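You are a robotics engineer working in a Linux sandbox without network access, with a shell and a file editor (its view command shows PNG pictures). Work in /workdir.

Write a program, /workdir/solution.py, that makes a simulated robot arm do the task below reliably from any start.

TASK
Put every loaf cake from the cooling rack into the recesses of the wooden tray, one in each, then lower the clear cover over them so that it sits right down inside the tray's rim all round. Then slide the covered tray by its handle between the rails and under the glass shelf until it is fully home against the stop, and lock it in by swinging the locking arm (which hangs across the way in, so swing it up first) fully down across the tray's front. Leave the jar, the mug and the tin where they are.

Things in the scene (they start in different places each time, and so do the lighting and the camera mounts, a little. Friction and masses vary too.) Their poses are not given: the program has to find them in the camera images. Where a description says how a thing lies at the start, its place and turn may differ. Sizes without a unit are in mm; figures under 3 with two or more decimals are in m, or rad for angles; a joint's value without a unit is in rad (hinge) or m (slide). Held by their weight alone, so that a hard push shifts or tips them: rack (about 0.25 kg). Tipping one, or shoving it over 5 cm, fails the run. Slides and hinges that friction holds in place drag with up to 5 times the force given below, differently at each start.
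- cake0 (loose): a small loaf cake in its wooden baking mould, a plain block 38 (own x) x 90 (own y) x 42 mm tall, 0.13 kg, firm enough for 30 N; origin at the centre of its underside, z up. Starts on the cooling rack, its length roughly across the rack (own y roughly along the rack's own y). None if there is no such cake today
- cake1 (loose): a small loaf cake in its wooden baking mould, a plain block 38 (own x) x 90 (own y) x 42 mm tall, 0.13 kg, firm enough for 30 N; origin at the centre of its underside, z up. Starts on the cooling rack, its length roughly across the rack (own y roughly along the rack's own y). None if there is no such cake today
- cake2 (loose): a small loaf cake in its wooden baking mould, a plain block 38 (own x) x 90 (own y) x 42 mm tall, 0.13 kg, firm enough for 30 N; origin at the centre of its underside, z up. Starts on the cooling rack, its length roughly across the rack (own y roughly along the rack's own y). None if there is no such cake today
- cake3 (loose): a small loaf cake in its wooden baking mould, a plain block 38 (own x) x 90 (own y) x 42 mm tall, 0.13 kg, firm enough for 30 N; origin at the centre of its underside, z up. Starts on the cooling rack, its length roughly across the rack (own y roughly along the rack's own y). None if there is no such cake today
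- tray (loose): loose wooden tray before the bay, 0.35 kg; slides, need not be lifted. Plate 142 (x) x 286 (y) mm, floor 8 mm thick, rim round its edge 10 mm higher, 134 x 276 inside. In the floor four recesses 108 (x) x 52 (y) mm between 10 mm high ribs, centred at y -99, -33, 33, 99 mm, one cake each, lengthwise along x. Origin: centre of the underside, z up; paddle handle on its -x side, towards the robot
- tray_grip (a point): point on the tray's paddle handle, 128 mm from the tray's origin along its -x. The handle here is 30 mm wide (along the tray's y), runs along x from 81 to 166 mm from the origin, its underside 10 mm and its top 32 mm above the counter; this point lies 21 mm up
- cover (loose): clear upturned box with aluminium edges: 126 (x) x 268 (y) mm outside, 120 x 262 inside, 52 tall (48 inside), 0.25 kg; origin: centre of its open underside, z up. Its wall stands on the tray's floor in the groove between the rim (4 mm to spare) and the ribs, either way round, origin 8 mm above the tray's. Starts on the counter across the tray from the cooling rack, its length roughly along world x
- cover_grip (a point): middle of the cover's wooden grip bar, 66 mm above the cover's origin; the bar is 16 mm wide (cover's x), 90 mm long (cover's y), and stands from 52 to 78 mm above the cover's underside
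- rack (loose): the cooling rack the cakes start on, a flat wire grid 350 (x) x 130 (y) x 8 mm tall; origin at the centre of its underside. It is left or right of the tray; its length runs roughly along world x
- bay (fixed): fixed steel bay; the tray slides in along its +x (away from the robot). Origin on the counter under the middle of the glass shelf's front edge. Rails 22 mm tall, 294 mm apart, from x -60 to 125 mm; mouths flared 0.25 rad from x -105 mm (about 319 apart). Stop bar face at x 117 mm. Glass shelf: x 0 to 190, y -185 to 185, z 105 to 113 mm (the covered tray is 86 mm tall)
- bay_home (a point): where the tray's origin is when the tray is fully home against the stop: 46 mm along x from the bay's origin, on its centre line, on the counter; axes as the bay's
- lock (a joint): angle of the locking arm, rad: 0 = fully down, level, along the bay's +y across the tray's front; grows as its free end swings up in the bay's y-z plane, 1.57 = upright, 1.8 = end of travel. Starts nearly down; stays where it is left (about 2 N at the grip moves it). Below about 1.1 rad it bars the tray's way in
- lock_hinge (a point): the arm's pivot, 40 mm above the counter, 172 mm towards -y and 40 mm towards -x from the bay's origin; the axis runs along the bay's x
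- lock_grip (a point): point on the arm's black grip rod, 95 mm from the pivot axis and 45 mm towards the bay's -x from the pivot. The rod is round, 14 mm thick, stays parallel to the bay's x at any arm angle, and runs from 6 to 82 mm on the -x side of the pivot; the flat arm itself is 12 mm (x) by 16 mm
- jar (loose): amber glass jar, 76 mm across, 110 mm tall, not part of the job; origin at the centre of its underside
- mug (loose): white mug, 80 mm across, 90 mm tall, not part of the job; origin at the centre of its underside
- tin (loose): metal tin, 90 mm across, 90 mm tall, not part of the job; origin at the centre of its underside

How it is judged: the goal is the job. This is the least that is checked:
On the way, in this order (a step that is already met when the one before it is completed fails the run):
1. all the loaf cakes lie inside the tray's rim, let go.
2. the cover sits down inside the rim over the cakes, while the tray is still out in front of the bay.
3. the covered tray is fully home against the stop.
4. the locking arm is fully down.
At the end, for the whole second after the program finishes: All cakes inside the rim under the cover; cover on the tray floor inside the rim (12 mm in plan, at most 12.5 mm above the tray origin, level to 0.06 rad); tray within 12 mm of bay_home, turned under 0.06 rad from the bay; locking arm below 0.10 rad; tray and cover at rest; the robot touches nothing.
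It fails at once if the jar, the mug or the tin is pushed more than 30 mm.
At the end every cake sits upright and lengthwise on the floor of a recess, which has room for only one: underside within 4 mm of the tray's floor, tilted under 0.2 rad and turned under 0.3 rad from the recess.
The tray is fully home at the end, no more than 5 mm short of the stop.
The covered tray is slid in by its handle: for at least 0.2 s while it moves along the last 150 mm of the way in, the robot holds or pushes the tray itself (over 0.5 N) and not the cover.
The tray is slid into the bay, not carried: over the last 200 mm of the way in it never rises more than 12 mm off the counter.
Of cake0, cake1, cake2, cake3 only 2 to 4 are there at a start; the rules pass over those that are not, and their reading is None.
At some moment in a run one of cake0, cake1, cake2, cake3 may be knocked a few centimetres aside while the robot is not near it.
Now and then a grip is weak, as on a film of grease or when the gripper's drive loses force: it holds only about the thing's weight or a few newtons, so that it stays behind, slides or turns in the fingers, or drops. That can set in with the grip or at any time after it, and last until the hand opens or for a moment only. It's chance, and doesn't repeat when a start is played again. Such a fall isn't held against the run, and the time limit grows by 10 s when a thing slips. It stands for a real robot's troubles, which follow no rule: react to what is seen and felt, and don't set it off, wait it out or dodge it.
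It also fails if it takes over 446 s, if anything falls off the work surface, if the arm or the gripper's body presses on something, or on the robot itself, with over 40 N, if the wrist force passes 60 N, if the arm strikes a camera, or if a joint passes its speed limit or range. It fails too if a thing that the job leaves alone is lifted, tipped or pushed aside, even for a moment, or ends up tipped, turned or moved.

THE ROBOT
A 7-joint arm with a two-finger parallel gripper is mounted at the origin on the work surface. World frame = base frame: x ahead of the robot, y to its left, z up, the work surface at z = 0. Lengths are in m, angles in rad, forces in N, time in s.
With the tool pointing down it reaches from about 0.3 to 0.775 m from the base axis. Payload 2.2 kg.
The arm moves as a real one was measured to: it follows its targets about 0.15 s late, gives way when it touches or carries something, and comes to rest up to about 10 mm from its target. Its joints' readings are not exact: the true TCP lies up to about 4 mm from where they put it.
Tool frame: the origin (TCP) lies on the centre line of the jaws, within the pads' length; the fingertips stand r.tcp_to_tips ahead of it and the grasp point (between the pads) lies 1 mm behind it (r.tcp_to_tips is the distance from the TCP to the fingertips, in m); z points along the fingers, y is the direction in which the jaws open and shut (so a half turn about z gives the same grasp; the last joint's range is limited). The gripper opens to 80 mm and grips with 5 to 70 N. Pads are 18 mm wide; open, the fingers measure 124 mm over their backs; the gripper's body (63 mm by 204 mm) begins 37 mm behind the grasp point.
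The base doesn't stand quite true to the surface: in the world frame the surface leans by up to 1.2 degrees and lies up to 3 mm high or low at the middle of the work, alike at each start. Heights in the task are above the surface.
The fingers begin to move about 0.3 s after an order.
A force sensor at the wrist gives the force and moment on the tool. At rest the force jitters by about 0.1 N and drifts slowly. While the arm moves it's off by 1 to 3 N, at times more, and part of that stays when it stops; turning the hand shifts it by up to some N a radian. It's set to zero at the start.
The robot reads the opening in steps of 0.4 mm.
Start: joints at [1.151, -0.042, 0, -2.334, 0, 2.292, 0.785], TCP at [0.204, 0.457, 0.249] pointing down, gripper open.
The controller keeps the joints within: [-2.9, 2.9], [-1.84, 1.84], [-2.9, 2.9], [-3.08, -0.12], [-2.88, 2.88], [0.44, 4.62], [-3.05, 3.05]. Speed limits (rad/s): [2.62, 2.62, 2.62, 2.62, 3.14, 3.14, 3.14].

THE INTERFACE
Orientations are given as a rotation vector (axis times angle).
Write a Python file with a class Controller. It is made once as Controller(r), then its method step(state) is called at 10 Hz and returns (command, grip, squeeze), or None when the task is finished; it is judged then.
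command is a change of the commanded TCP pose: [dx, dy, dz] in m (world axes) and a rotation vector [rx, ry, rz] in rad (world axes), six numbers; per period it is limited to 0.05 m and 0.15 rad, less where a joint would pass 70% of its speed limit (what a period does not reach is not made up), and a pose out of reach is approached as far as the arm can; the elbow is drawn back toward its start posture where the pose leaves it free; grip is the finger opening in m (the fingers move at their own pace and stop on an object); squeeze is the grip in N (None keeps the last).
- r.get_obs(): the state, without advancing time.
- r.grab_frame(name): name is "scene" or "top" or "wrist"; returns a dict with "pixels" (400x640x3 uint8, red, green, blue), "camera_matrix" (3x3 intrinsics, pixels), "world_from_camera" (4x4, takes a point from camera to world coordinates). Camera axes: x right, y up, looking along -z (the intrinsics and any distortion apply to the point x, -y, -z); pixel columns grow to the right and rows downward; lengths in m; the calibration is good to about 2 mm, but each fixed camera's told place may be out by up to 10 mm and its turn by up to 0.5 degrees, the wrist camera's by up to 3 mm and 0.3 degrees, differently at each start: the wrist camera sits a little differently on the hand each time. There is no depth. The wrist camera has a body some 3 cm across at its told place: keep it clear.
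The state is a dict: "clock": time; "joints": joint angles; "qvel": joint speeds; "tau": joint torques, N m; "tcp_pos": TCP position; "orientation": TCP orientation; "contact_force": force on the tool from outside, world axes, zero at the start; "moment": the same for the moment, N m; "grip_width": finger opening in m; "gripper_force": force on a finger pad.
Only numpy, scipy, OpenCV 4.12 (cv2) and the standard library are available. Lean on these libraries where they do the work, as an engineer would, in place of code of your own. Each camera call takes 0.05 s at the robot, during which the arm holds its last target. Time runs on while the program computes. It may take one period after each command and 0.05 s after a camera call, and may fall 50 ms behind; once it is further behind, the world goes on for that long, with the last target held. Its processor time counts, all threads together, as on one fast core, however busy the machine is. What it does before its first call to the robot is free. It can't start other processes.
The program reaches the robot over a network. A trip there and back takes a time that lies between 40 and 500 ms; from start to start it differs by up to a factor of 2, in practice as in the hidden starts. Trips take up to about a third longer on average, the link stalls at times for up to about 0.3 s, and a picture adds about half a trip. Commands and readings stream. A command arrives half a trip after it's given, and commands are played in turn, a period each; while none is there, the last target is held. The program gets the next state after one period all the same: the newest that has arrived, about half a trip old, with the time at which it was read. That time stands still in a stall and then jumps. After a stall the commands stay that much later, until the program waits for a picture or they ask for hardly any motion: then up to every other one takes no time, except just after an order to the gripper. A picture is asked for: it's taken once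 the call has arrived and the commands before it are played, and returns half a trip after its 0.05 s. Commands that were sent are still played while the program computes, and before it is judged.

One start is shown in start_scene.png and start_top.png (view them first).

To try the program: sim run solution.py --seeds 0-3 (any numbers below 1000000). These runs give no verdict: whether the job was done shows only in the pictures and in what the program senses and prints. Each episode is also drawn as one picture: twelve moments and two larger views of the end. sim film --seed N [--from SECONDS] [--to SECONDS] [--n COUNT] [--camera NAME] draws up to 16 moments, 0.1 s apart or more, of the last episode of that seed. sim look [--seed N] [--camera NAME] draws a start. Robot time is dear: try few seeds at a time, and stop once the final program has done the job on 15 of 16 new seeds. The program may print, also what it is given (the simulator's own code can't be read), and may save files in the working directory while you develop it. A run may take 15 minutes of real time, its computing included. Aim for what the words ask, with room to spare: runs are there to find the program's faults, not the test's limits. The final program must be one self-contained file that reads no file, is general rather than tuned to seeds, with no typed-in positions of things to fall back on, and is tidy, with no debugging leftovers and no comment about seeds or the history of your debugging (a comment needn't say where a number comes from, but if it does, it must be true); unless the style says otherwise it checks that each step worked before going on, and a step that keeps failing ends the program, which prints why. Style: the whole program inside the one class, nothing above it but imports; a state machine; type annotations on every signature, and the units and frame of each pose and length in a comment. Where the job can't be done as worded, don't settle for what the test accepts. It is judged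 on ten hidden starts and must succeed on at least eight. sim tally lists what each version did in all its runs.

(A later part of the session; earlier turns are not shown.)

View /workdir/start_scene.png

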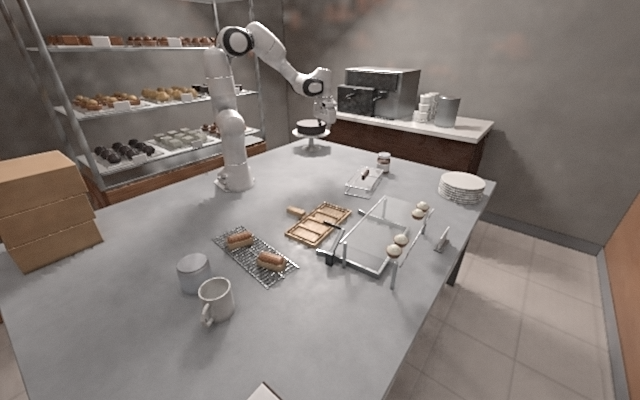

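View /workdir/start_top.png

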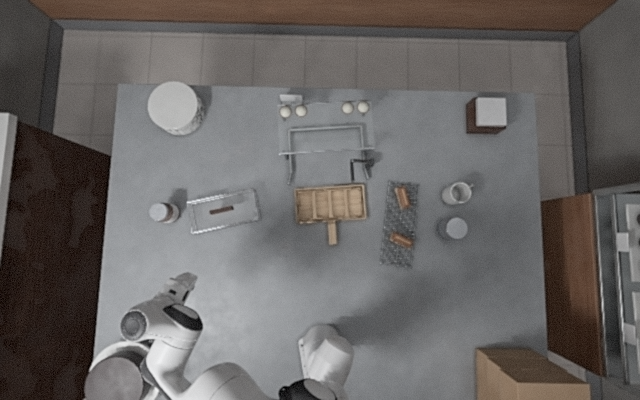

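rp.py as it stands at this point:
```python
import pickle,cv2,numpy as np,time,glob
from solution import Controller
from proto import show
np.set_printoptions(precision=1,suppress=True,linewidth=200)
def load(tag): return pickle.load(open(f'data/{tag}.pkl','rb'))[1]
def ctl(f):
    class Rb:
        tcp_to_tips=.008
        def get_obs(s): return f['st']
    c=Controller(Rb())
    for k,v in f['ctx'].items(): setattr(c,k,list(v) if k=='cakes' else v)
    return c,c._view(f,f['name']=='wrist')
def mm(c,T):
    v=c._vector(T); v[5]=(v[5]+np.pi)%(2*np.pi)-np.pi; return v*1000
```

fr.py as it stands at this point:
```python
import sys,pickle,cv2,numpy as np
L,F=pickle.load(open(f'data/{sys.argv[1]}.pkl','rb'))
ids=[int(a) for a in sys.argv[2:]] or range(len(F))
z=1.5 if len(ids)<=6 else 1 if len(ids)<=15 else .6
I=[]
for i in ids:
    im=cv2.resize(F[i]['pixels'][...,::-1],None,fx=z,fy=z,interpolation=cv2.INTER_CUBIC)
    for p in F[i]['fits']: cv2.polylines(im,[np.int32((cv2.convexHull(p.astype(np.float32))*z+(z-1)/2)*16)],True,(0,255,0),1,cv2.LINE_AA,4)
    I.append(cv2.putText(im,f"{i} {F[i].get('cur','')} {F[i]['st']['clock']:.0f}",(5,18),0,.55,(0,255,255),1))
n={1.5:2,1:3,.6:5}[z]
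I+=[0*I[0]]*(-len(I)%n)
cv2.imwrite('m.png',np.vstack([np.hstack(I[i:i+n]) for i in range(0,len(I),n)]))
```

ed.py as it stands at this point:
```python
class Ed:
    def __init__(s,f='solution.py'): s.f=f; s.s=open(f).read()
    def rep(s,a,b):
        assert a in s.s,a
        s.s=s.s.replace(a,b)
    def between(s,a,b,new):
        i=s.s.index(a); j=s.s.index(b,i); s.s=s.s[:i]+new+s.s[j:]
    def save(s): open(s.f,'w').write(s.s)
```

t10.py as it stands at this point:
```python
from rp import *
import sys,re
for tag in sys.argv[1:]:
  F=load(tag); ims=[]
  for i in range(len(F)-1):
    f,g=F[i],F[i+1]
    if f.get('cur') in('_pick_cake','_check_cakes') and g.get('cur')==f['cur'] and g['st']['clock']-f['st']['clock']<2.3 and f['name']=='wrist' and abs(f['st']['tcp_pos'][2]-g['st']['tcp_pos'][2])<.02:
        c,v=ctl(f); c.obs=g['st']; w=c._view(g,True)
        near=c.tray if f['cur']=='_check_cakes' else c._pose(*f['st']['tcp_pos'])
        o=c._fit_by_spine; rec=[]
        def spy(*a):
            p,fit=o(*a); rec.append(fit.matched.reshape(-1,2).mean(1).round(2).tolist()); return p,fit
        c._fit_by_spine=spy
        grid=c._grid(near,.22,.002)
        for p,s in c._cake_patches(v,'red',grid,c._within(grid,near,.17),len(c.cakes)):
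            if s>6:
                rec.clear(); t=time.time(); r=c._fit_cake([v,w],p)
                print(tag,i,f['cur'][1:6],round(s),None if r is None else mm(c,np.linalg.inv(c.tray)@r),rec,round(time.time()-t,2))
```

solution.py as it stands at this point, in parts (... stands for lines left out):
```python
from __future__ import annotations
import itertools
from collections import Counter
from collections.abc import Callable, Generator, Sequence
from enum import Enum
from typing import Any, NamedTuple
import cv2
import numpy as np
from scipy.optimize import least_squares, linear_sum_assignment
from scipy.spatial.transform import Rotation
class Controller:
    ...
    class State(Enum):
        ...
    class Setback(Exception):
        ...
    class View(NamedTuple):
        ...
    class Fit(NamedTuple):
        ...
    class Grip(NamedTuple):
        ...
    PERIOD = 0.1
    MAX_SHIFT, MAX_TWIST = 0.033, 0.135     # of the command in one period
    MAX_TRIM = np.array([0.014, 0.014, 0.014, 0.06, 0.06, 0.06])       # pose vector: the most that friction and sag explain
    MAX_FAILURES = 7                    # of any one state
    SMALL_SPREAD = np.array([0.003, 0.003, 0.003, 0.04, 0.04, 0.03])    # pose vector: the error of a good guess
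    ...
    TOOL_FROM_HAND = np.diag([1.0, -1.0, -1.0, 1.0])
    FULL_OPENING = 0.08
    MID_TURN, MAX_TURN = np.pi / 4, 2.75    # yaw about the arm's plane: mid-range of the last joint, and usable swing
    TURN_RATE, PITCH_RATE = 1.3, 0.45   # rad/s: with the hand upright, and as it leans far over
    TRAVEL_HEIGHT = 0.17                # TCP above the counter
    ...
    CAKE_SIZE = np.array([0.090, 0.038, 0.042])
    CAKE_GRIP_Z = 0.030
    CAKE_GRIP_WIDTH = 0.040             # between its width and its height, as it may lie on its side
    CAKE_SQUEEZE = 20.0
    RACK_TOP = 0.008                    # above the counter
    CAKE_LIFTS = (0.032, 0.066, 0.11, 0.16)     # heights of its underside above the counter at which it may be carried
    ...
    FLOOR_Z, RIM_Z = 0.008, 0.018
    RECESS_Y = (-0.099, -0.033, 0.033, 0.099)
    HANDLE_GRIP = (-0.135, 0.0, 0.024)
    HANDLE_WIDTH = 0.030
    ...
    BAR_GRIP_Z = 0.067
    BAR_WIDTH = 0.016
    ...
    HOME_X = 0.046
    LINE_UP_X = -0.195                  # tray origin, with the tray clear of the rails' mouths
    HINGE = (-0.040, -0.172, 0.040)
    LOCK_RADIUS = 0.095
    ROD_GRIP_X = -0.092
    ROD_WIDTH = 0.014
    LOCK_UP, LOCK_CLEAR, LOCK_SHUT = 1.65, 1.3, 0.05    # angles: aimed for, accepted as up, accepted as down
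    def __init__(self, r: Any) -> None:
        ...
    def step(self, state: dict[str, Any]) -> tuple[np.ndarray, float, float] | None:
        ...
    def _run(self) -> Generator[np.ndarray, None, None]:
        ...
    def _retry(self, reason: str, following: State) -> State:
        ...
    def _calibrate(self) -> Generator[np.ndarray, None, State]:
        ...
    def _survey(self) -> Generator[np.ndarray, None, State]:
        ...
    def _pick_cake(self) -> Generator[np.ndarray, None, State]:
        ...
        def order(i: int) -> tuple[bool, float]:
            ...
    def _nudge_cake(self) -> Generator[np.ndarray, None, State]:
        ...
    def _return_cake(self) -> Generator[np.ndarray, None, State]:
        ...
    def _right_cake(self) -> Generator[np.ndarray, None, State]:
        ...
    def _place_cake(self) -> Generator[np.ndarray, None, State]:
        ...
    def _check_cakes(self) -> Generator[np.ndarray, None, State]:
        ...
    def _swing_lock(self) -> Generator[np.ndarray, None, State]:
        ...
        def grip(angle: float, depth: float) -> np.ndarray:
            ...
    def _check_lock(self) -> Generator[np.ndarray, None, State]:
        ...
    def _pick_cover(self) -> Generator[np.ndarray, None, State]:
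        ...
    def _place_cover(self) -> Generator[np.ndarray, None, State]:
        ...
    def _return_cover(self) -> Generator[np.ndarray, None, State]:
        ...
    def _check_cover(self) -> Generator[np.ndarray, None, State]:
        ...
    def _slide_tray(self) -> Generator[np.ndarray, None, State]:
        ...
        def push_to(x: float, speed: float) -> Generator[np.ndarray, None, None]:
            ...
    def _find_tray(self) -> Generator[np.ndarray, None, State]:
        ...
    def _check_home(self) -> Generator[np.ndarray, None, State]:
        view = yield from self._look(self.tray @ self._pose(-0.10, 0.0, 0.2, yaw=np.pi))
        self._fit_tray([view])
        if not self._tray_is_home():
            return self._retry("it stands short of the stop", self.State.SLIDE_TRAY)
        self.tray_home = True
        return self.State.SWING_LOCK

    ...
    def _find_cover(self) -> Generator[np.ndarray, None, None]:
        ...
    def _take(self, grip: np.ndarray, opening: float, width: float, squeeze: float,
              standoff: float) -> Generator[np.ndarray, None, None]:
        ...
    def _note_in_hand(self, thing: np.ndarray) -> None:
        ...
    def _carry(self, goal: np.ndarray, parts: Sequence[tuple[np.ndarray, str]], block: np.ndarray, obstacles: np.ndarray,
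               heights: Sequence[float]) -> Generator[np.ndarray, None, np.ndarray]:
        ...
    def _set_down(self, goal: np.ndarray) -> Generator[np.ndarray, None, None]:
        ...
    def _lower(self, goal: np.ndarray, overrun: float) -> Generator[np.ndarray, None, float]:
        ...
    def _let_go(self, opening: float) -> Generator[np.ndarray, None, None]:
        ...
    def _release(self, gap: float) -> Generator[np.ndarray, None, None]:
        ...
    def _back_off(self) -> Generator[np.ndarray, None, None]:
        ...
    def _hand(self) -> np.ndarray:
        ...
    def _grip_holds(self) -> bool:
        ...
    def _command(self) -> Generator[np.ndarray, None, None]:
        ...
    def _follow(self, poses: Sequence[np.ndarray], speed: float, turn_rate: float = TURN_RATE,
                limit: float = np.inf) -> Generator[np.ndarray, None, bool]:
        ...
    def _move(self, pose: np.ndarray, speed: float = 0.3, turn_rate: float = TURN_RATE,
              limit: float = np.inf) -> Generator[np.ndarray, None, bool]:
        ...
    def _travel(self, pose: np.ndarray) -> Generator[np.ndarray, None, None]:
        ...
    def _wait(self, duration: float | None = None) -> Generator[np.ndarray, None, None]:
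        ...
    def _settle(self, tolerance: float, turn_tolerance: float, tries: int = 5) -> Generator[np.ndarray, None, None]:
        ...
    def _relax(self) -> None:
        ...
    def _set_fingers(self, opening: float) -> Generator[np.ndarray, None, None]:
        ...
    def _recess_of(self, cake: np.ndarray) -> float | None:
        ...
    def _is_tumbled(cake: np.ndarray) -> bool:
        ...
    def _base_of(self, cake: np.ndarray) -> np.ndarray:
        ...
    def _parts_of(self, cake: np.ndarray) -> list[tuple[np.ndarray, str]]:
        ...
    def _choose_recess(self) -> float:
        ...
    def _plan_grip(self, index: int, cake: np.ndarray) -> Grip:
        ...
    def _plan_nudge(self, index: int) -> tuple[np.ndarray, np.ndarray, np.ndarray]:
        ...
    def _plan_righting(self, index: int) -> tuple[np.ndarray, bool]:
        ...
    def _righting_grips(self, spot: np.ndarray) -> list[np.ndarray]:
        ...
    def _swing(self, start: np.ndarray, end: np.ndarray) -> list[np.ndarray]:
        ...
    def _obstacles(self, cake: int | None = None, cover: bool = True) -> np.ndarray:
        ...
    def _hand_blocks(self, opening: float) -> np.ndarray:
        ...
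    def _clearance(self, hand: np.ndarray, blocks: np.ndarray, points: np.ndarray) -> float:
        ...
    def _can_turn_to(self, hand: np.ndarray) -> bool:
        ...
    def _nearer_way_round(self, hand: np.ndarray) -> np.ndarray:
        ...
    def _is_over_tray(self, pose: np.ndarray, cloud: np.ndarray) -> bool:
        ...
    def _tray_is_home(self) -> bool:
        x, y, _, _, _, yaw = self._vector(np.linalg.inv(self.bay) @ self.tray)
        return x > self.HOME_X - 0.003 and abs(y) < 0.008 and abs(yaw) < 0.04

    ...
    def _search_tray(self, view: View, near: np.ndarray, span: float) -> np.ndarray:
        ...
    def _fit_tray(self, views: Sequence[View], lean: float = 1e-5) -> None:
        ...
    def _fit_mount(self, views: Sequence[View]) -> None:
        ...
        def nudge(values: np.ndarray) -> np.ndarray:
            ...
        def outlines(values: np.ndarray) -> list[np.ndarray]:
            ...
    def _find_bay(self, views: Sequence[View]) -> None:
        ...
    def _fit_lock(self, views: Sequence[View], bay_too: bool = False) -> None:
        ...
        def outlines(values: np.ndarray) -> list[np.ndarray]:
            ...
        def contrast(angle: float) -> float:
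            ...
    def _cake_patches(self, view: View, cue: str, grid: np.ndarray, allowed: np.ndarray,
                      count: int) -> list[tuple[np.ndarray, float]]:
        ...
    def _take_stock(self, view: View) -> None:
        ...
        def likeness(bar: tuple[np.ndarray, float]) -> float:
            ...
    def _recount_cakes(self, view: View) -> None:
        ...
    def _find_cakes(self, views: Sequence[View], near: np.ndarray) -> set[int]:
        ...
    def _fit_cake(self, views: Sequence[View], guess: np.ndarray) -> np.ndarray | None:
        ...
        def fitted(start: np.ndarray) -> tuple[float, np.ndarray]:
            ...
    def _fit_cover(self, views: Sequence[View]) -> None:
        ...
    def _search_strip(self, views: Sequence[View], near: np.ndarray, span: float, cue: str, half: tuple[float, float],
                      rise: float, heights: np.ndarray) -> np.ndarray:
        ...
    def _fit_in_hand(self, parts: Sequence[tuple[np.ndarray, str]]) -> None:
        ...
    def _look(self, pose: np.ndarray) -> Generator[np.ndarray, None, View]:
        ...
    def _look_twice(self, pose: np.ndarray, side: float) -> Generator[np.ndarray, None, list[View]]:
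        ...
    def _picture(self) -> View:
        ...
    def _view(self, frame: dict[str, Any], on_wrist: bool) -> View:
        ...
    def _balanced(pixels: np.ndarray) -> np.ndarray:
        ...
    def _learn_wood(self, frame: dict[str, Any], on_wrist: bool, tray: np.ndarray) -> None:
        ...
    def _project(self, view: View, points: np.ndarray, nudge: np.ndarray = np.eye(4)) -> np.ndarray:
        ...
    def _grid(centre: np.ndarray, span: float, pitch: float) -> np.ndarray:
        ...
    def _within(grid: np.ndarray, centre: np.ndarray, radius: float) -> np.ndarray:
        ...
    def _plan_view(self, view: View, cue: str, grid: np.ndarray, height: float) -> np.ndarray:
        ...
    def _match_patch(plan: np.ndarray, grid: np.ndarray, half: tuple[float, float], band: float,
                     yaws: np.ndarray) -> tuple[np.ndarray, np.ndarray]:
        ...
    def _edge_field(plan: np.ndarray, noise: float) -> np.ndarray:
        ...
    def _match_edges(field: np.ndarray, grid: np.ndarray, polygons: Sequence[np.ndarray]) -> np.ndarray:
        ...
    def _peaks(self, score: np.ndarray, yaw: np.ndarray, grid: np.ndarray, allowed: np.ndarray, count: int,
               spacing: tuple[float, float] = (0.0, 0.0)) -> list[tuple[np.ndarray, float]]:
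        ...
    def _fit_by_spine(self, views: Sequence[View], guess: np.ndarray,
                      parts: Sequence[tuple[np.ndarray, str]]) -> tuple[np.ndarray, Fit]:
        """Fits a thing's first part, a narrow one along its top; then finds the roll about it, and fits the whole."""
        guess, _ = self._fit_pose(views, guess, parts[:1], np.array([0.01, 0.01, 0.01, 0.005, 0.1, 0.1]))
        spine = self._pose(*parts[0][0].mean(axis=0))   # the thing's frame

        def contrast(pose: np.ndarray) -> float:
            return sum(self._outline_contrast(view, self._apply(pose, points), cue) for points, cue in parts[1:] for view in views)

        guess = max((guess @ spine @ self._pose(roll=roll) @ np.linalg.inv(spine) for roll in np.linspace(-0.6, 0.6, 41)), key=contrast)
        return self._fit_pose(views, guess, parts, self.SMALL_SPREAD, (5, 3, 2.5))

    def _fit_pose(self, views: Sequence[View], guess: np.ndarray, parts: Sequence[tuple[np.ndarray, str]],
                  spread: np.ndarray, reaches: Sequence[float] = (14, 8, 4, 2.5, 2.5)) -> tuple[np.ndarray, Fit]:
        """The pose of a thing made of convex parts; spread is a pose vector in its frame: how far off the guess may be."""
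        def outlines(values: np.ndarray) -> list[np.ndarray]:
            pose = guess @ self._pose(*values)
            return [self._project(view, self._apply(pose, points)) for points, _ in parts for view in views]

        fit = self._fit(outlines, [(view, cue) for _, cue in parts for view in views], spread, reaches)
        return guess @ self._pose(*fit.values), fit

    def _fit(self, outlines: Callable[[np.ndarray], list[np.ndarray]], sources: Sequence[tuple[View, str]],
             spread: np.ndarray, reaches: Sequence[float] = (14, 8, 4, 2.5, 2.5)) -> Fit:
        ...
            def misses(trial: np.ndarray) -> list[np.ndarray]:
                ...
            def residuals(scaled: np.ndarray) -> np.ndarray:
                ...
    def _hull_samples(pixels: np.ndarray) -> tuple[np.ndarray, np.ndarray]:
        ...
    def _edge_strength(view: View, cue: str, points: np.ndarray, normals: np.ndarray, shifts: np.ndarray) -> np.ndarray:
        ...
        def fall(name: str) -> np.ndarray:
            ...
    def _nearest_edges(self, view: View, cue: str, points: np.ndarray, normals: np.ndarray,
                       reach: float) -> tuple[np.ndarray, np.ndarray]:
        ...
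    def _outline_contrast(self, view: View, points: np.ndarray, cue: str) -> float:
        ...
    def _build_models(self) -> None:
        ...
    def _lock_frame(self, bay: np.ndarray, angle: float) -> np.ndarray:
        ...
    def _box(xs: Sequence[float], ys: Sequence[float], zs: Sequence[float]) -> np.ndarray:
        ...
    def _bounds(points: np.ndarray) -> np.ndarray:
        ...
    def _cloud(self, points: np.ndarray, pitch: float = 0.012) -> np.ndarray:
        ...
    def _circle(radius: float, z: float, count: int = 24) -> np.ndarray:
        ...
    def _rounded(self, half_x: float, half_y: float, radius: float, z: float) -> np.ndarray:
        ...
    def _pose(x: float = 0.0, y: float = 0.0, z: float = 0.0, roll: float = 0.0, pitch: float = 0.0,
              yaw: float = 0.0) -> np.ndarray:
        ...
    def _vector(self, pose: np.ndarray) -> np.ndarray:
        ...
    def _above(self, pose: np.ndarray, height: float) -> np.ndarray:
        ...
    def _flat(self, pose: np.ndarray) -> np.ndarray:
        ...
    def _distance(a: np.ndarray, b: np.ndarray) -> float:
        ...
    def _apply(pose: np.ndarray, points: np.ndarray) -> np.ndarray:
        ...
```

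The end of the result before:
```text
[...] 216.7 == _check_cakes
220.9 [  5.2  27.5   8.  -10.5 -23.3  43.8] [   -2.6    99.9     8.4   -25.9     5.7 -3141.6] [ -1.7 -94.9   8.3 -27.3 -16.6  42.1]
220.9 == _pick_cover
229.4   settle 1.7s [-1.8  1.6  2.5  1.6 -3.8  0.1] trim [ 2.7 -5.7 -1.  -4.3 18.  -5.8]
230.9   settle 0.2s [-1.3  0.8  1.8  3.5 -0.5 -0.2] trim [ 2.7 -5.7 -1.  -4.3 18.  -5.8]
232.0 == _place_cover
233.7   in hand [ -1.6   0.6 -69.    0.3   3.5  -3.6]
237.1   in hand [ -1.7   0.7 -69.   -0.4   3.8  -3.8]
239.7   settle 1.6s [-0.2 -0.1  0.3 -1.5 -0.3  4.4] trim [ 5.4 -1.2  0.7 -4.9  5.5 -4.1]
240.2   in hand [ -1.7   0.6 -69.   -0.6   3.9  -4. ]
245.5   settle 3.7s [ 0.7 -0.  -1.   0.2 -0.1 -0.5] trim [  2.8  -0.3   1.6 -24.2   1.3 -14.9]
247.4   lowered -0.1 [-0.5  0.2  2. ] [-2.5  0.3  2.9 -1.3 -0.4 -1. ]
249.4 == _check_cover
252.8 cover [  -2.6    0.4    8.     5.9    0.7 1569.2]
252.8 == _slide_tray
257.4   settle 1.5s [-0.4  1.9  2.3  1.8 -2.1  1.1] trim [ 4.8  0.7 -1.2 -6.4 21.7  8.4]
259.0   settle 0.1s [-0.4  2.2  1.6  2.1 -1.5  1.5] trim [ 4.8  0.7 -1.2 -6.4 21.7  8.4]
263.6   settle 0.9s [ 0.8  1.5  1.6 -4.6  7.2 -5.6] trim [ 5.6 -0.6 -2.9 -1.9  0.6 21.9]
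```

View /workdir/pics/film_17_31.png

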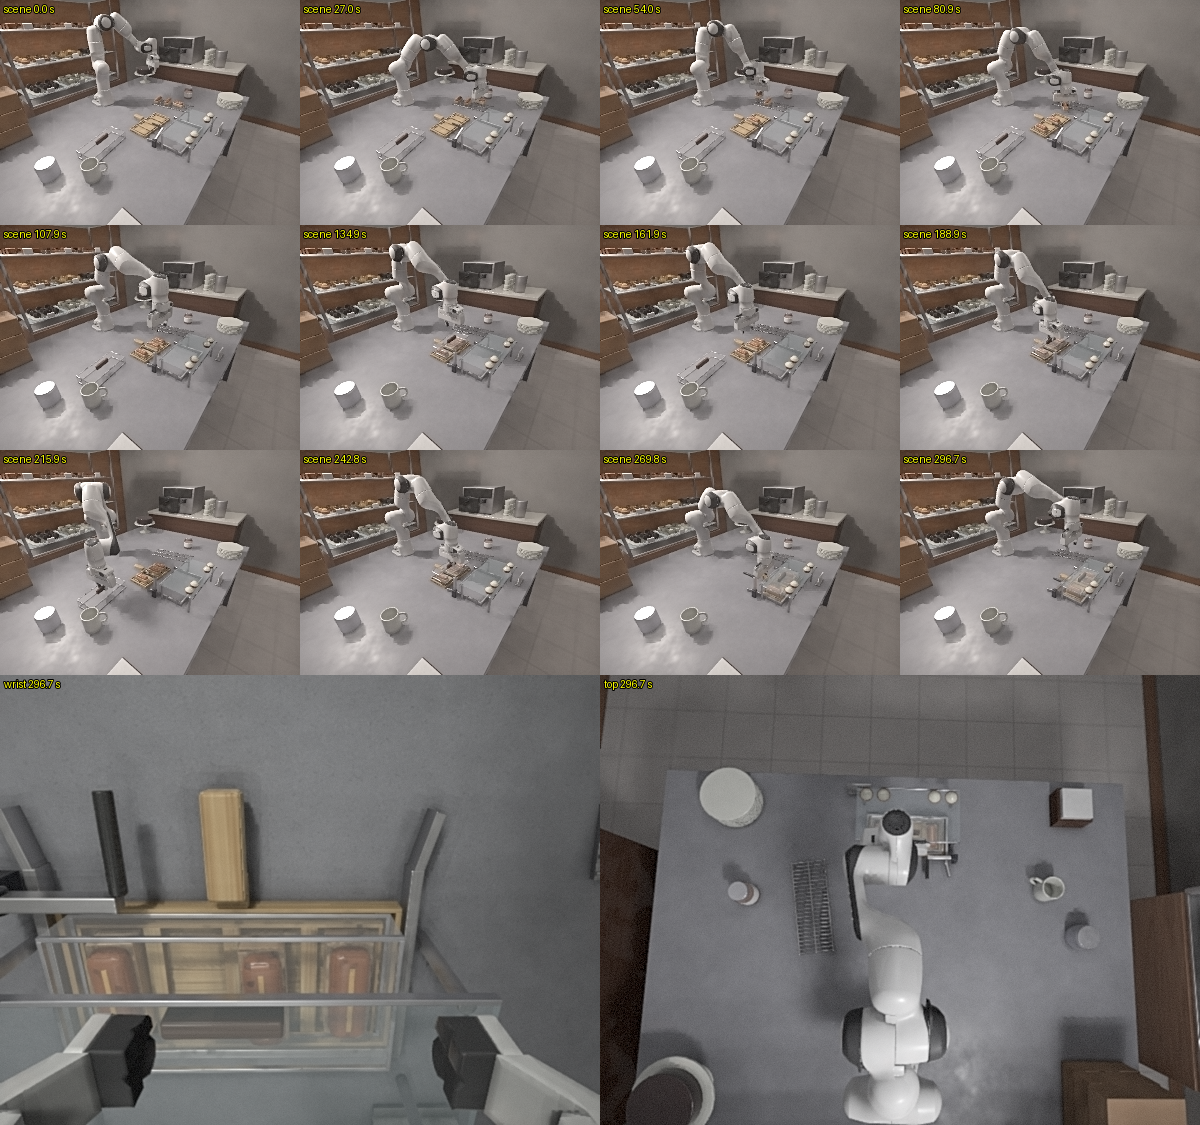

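```bash
cd /workdir && grep 'fit#' data/627623.txt | cut -c1-200 | sed -n '/^195\./,/^20[0-9]\./p;/^252\./p';  python3 - <<'E'
from rp import *
F=load('627623')
print([(i,f.get('cur'),round(f['st']['clock'])) for i,f in enumerate(F) if f['st']['clock']>180])
E
python3 fr.py 627623 44 45 46 47 60 62
```

View /workdir/m.png

```text
195.2   fit#47 ['bar', 'bar'] [72 81] [100 100] [ 3.6  1.2  7.7  2.6 35.4 -1.5]
195.2   fit#47 ['bar', 'bar', 'metal'] [72 83 75 74 64 89] [100 100  60  65  62  65] [  1.3   0.1   0.7   0.3 -24.5   2.5]
198.6   fit#49 ['bar', 'bar'] [ 88 100] [100 100] [-3.1  0.7  8.   1.5  7.2  1.8]
198.6   fit#49 ['bar', 'bar', 'metal'] [ 86 100  90  90 100 100] [100 100  68  69  70  70] [ 0.2  0.4 -0.2  3.3 -5.5 -3.5]
206.7   fit#50 ['bar', 'metal', 'not metal'] [ 93  87 100] [49 29 30] [-0.2  0.7 -0.1 -1.2  0.3 -1.7]
252.8   fit#59 ['bar', 'bar'] [100  97] [100 100] [ 0.9 -0.6  8.4 -3.1 -6.4  0.5]
252.8   fit#59 ['bar', 'bar', 'metal'] [100  93  88  88 100  64] [100 100  70  64  71  66] [-0.7  0.7 -0.6  9.   7.2 -1.1]
[(44, '_place_cover', 181), (45, '_place_cover', 184), (46, '_check_cover', 194), (47, '_check_cover', 195), (48, '_pick_cover', 197), (49, '_pick_cover', 199), (50, '_return_cover', 207), (51, '_check_cakes', 219), (52, '_check_cakes', 221), (53, '_pick_cover', 224), (54, '_pick_cover', 226), (55, '_place_cover', 234), (56, '_place_cover', 237), (57, '_place_cover', 240), (58, '_check_cover', 251), (59, '_check_cover', 253), (60, '_check_home', 276), (61, '_check_lock', 293), (62, '_check_lock', 295)]
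```

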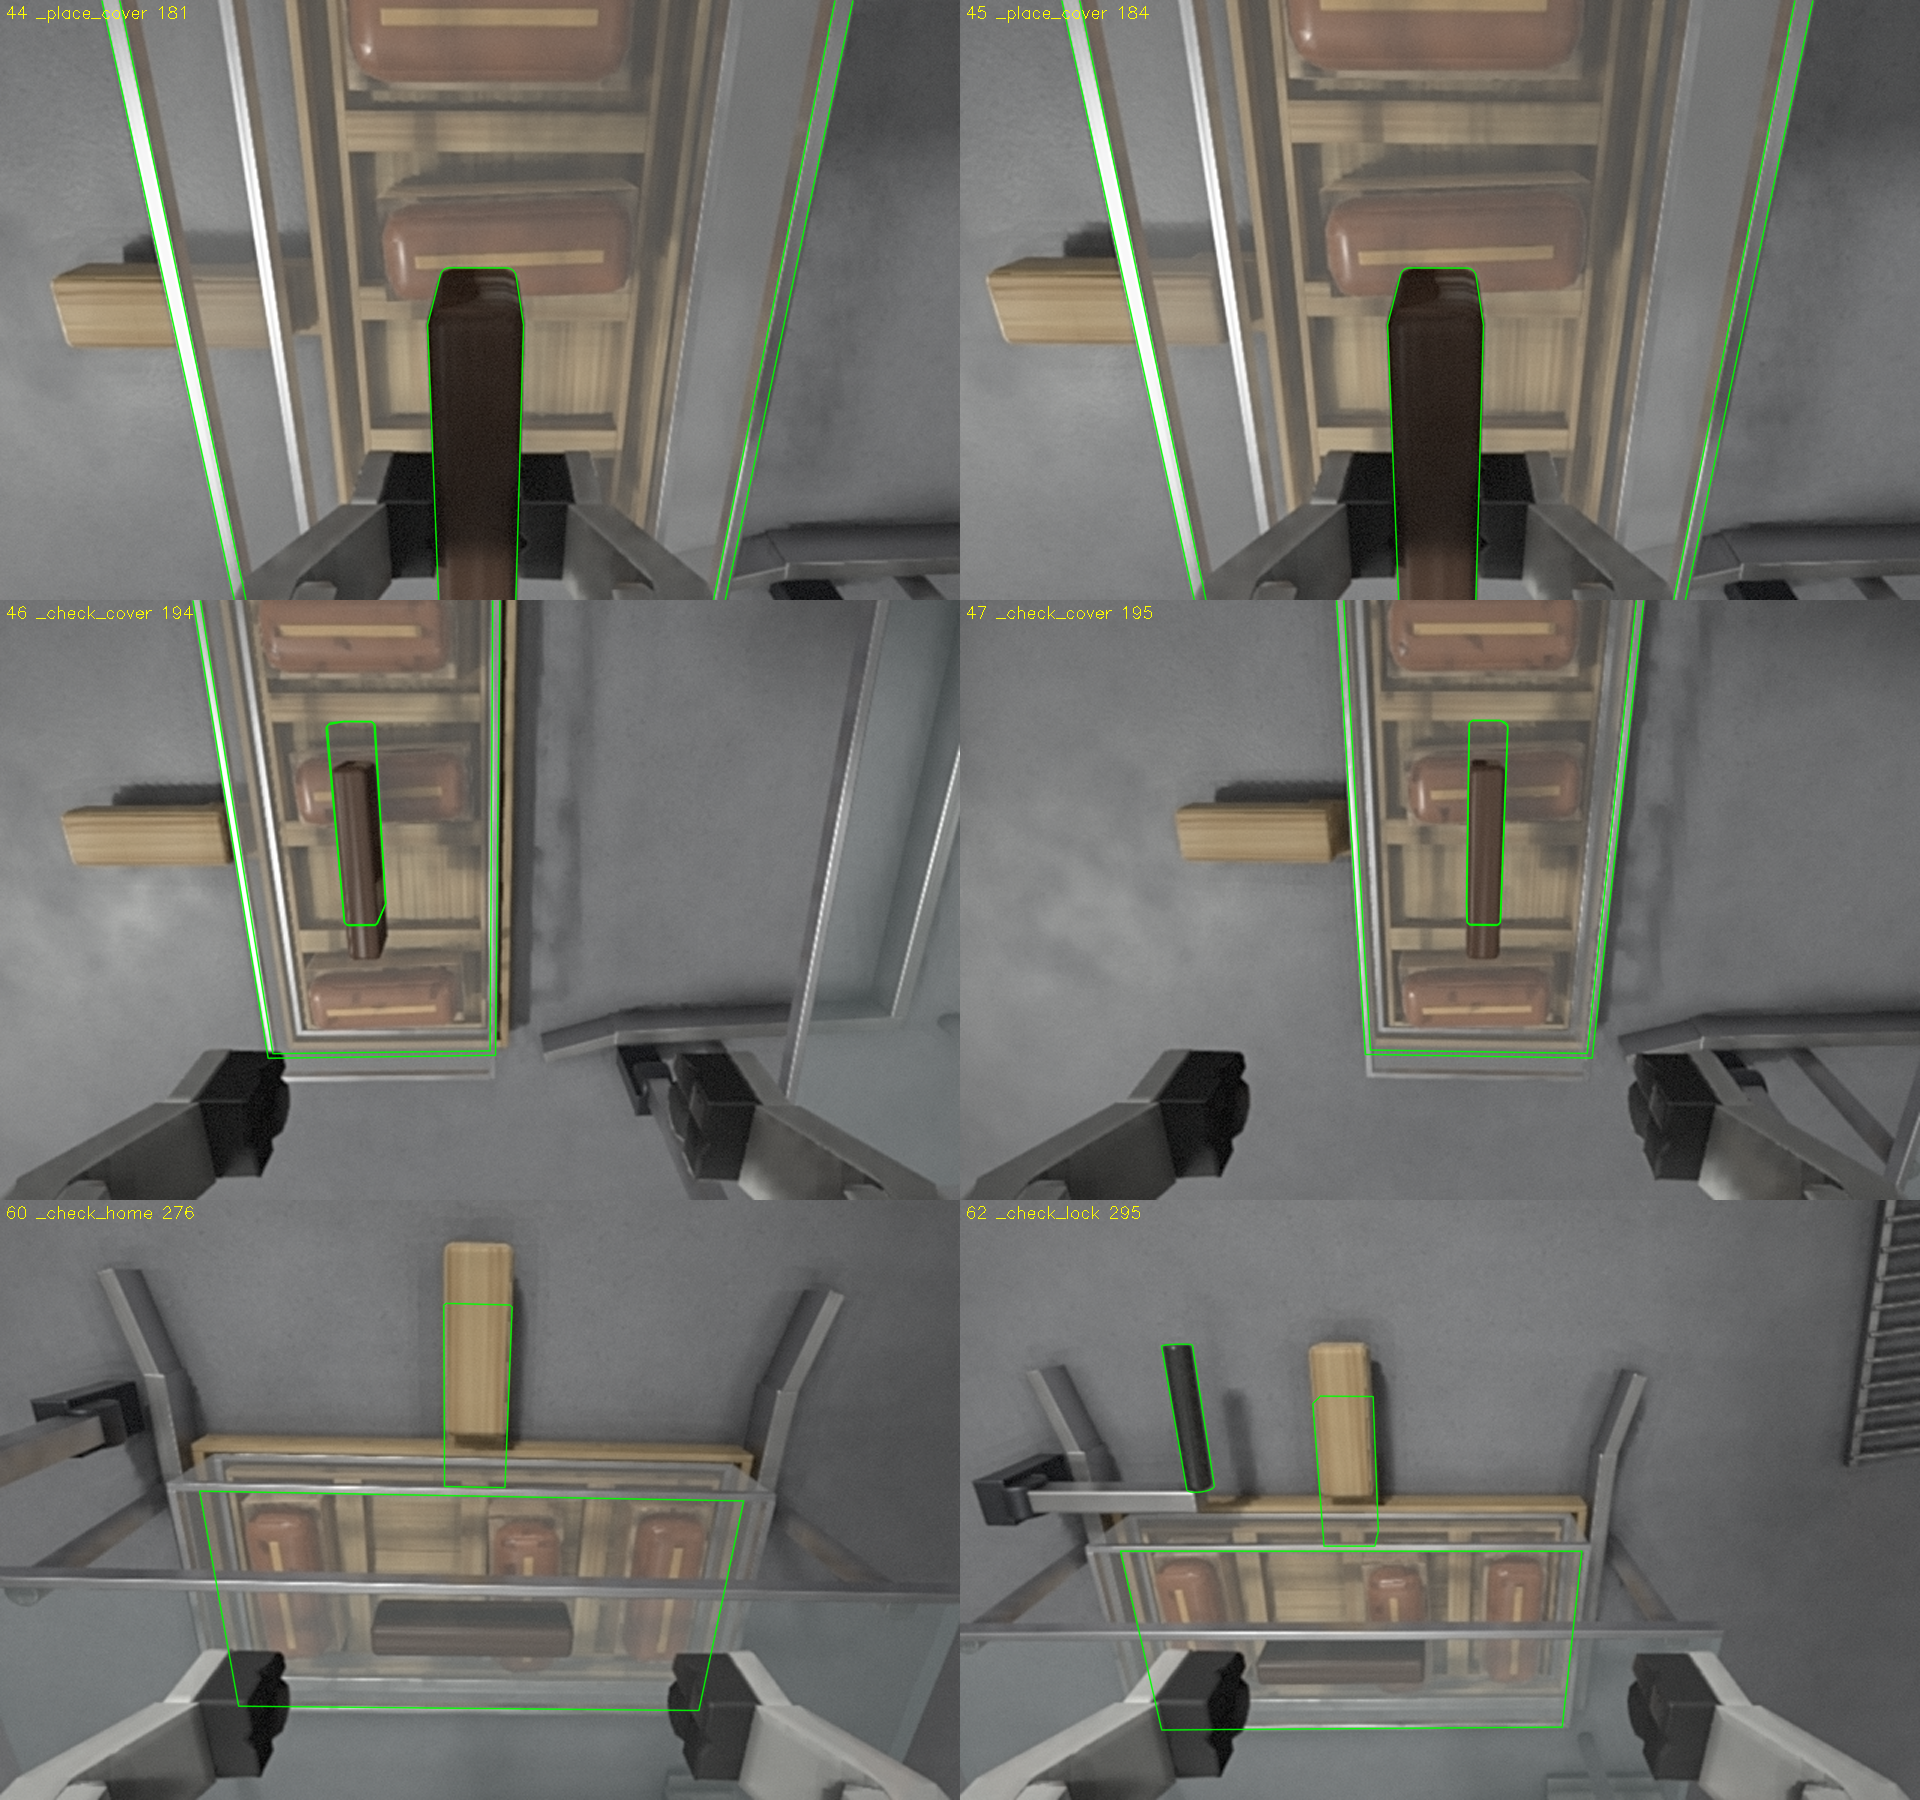

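```bash
cd /workdir && cat > e6.py <<'E'
from ed import Ed
e=Ed()
e.between('''        """Fits a thing's first part, a narrow one''','    def _fit_pose(','''        """Fits a thing's first part, a narrow one along its top; then the shift along and the roll about it; then the whole."""
        guess, _ = self._fit_pose(views, guess, parts[:1], np.array([0.01, 0.01, 0.01, 0.005, 0.1, 0.1]))
        guess = self._sharpest(views, [guess @ self._pose(x) for x in np.linspace(-0.024, 0.024, 33)], parts[:1])
        spine = self._pose(*parts[0][0].mean(axis=0))   # the thing's frame
        rolled = [guess @ spine @ self._pose(roll=roll) @ np.linalg.inv(spine) for roll in np.linspace(-0.6, 0.6, 41)]
        return self._fit_pose(views, self._sharpest(views, rolled, parts[1:]), parts, self.SMALL_SPREAD, (5, 3, 2.5))

    def _sharpest(self, views: Sequence[View], poses: Sequence[np.ndarray], parts: Sequence[tuple[np.ndarray, str]]) -> np.ndarray:
        """The one of a thing's poses at which its parts' outlines lie on the strongest edges."""
        return max(poses, key=lambda pose: sum(self._outline_contrast(view, self._apply(pose, points), cue)
                                               for points, cue in parts for view in views))

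''')
e.rep('''        view = yield from self._look(self.tray @ self._pose(-0.10, 0.0, 0.2, yaw=np.pi))
        self._fit_tray([view])
''','''        view = yield from self._look(self.tray @ self._pose(-0.10, 0.0, 0.2, yaw=np.pi))
        slid = [self.tray @ self._pose(x) for x in np.arange(-0.07, 0.03, 0.0015)]      # the fingers may have slid on the handle
        self.tray = self._sharpest([view], slid, self.tray_parts)
        self._fit_tray([view])
''')
e.rep('return x > self.HOME_X - 0.003 and','return -0.003 < x - self.HOME_X < 0.008 and')
e.rep('"it stands short of the stop"','"it is not against the stop"')
e.save()
E
python3 e6.py; cat > t14.py <<'E'
from rp import *
import sys
for tag in sys.argv[1:]:
  try: F=load(tag)
  except Exception as e: continue
  for i in range(len(F)-1):
    f,g=F[i],F[i+1]
    if f.get('cur') in('_check_cover','_pick_cover') and g.get('cur')==f['cur'] and g['st']['clock']-f['st']['clock']<2.3:
        c,v=ctl(f); c.obs=g['st']; w=c._view(g,True)
        try: c._fit_cover([v,w]); print(tag,i,f['cur'],mm(c,np.linalg.inv(c.tray)@c.cover))
        except Exception as e: print(tag,i,e)
    if f.get('cur')=='_check_home':
        c,v=ctl(f); T=c.tray; r=[]
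        for dx,dy,dw in((0,0,0),(.02,.002,.015),(-.02,-.002,-.015)):
            c.tray=c._sharpest([v],[T@c._pose(dx,dy,yaw=dw)@c._pose(x) for x in np.arange(-0.07,0.03,0.0015)],c.tray_parts); c._fit_tray([v]); r.append(mm(c,np.linalg.inv(c.bay)@c.tray)[[0,1,5]])
        print(tag,i,'home',*r)
E
python3 t14.py 627623 472554 694106 485152 656718 658341 563096; python3 t10.py 472554 694106 627623| cut -c1-170 | awk 'NR<90'
```

```text
627623 31 _pick_cover [ -69.  -358.2    1.1    6.6   -1.8 1768.4]
627623 34 _check_cover [  -8.2   15.6   18.     4.2    1.7 1628. ]
627623 36 _pick_cover [  -8.2   15.7   18.     3.6    1.4 1628.1]
627623 41 _pick_cover [ -71.9 -353.2    1.3    1.4    0.5 1753. ]
627623 46 _check_cover [  -1.6    0.6    8.4    3.3    2.5 1569.3]
627623 48 _pick_cover [  -1.8    0.3    8.     4.8    1.7 1569. ]
627623 53 _pick_cover [ -74.  -353.1    1.2    7.    -0.2 1753.2]
627623 58 _check_cover [  -2.6    0.4    8.     5.9    0.7 1569.2]
627623 60 home [42.6  1.3  2.1] [42.7  1.3  2.2] [42.7  1.3  2.2]
472554 35 _pick_cover [ -99.4 -315.9   -0.3   -2.3   -3.7 1395.1]
472554 37 _pick_cover [-100.3 -316.    -0.4   -4.6   -3.1 1398. ]
472554 40 _check_cover [   3.     1.9    7.9   -4.8   -3.5 1565.6]
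472554 42 home [35.1  1.5 -5.9] [35.1  1.5 -5.9] [35.1  1.5 -5.9]
694106 41 _pick_cover [-104.6 -429.9    0.5   -6.1   -0.9 1217.2]
694106 46 _check_cover [  -0.8    0.9    8.1   -2.    -1.9 1568.9]
694106 48 home [45.9  1.4 -0.8] [45.9  1.4 -0.8] [45.9  1.3 -0.9]
485152 50 _pick_cover [ -29.6 -352.2    0.8   -5.7    2.8 1519.2]
485152 55 _check_cover [  -0.7    0.1    8.2   -3.3    1.9 1566.2]
485152 57 home [45.6  0.1  1.6] [45.6  0.1  1.3] [45.6  0.1  1.6]
656718 37 _pick_cover [-161.4  254.3   -0.3   -1.9   -0.1 1402.1]
656718 42 _check_cover [  -1.4   -0.     8.    -3.6    0.3 1570. ]
656718 44 home [45.2  0.6 -1.3] [45.2  0.6 -1.3] [45.1  0.6 -1.3]
658341 39 _pick_cover [ -95.7 -475.2    1.2   -7.2    3.  1577.8]
658341 44 _check_cover [  -0.4    0.3    8.2   -4.7    0.2 1569.6]
658341 46 home [45.2 -0.9  0.7] [45.2 -0.9  0.7] [45.2 -0.9  0.7]
563096 43 _pick_cover [ -14.4  312.3    0.6   -1.1   -1.5 1634. ]
563096 48 _check_cover [  -0.2    0.7    7.9   -1.9   -2.7 1572. ]
563096 50 home [45.9 -3.  -0.4] [45.9 -3.  -0.3] [45.9 -3.  -0.4]
472554 7 pick_ 37 [ -91.6  305.5    9.     5.6  -12.3 2911.7] [[0.99, 0.87, 0.58]] 0.1
472554 7 pick_ 15 None [[0.29, 0.33, 0.58], [0.36, 0.46], [0.38, 0.54]] 0.37
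472554 11 check 38 [-27.1  26.   14.7 -15.4 140.3  -7.2] [[0.78, 0.88, 0.77], [0.58, 0.46], [0.33, 0.49]] 0.39
472554 13 pick_ 39 [-27.3  26.1  14.6 -23.3 150.8 -12.6] [[0.95, 0.88, 0.67]] 0.1
472554 18 check 37 [ -0.6  31.2   9.9 -21.  -10.6   2.6] [[0.85, 0.87, 0.72]] 0.1
472554 20 pick_ 41 [  85.1  297.7   10.1    5.5   -2.6 1674. ] [[1.0, 0.89, 0.76]] 0.1
472554 20 pick_ 6 None [[0.31, 0.39, 0.35], [0.33, 0.35], [0.35, 0.4]] 0.39
472554 25 check 37 [ -0.9  31.2  10.  -23.3 -12.2   2.8] [[0.84, 0.89, 0.68]] 0.1
472554 25 check 36 [ -4.6  99.6   8.4   9.8 -13.8  -6.7] [[0.95, 0.9, 0.92]] 0.1
472554 27 pick_ 37 [  1.8  32.2   7.8   1.9 -62.   25.5] [[0.85, 0.86, 0.58]] 0.1
472554 27 pick_ 36 [-4.7 99.2  8.9 -3.7  8.  -4. ] [[0.93, 0.96, 0.7]] 0.1
472554 29 check 36 [ -0.6  32.1  10.   10.3 -29.3   0.4] [[0.87, 0.89, 0.92]] 0.1
472554 29 check 36 [ -5.1  98.6   8.8  -9.1 -16.9 -11.1] [[0.95, 0.78, 0.88]] 0.1
472554 33 check 37 [ -0.4  32.4  10.2  14.  -24.9   1.2] [[0.83, 0.96, 0.91]] 0.1
472554 33 check 37 [ -4.7  99.    8.4  -8.  -14.1  -7.7] [[0.98, 0.84, 0.84]] 0.1
694106 7 pick_ 35 [-143.7  240.7    8.7    2.6   -1.6 1979.1] [[1.0, 0.95, 0.67]] 0.1
694106 7 pick_ 33 [-275.1  221.7    7.7  -34.5   17.3 1702.4] [[1.0, 0.76, 0.88]] 0.1
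694106 16 pick_ 18 [ -125.9    91.3    18.8 -1507.3    37.6  1965.3] [[0.8, 0.36, 0.43], [0.78, 0.83], [0.48, 0.43]] 0.38
694106 19 pick_ 37 [-273.5  286.5    7.5  -17.6  173.6 1620.4] [[0.94, 0.87, 0.68]] 0.11
694106 19 pick_ 15 None [[0.39, 0.64, 0.43], [0.36, 0.31], [0.46, 0.24]] 0.38
694106 24 check 26 [   -0.3   -99.2     8.2    13.7    12.6 -3130.9] [[1.0, 0.93, 0.83]] 0.11
694106 26 pick_ 17 [ -127.3    91.1    19.1 -1476.9    35.7  1960.1] [[0.79, 0.45, 0.39], [0.93, 0.8], [0.49, 0.41]] 0.39
694106 30 pick_ 35 [-148.   240.     8.9    4.8    0.2 2318.8] [[1.0, 0.86, 0.71]] 0.1
694106 35 check 29 [  -0.5   97.9    9.5   -7.9   34.  3134.5] [[0.98, 0.86, 0.91]] 0.1
694106 35 check 23 [   -0.2  -100.7     8.6    55.     14.5 -3127.4] [[1.0, 0.82, 0.66]] 0.1
694106 39 check 29 [  -0.9   97.9    9.4  -11.9   22.9 3138.2] [[1.0, 0.83, 0.93]] 0.1
694106 39 check 23 [   -0.1   -99.7     8.3    25.6    16.  -3127.1] [[1.0, 0.9, 0.73]] 0.1
627623 7 pick_ 42 [   4.5  368.3    7.7   -8.4   15.5 3107.8] [[1.0, 0.86, 0.8]] 0.1
627623 7 pick_ 31 None [[0.23, 0.37, 0.31], [0.37, 0.54], [0.63, 0.64]] 0.4
627623 11 check 47 [  -5.7   27.3    8.2    2.1   14.3 3130.1] [[1.0, 0.92, 0.64]] 0.11
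627623 13 pick_ 43 [ -94.8  351.4    7.8  -26.3   13.2 1788. ] [[1.0, 0.87, 0.68]] 0.11
627623 13 pick_ 40 [-188.8  331.4    7.9    1.3   -2.2 1713.2] [[1.0, 0.82, 0.7]] 0.11
627623 18 check 48 [ 10.9  27.2   8.3  -0.7 -19.2  14.4] [[1.0, 0.89, 0.66]] 0.11
627623 18 check 46 [   -0.    -97.6     7.8     7.6    18.7 -3132.5] [[1.0, 0.91, 0.81]] 0.11
627623 18 check 6 None [[0.59, 0.33, 0.43], [0.41, 0.41], [0.32, 0.37]] 0.4
627623 20 pick_ 41 [-100.9  350.3    7.9    3.2   -0.3 1798.1] [[1.0, 0.89, 0.72]] 0.11
627623 25 check 47 [  8.   26.8   8.6  -6.6 -16.   20.4] [[1.0, 0.9, 0.63]] 0.11
627623 25 check 46 [  -2.4  101.     9.   -58.4   10.4 3132.3] [[1.0, 0.93, 0.6]] 0.11
627623 25 check 42 [   -1.9   -97.8     7.9     7.7    16.  -3127.9] [[1.0, 0.88, 0.78]] 0.1
627623 29 check 47 [  8.   27.1   8.4   2.4 -17.   19.1] [[1.0, 0.93, 0.66]] 0.1
627623 29 check 46 [  -2.2  101.     8.7  -56.3   11.  3133. ] [[1.0, 0.92, 0.51]] 0.11
627623 29 check 41 [   -1.6   -97.9     7.7     7.1    20.9 -3124.6] [[1.0, 0.86, 0.68]] 0.11
627623 39 check 48 [  4.5  28.1   8.1   2.1 -18.4  44.1] [[1.0, 0.96, 0.66]] 0.1
627623 39 check 46 [ -1.9 -94.5   8.2 -18.3  -6.7  43. ] [[1.0, 0.85, 0.75]] 0.1
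627623 39 check 42 [-3.  99.6  8.4 14.4 -7.1  1.1] [[1.0, 0.91, 0.65]] 0.1
627623 51 check 48 [  7.7  27.5   8.  -10.3 -23.2  42.6] [[1.0, 0.9, 0.7]] 0.1
627623 51 check 46 [  0.6 -95.    8.4 -29.4 -15.3  40.4] [[1.0, 0.88, 0.74]] 0.1
627623 51 check 42 [   0.2  100.2    8.5  -33.6    8.4 3139.2] [[1.0, 0.88, 0.64]] 0.11
```

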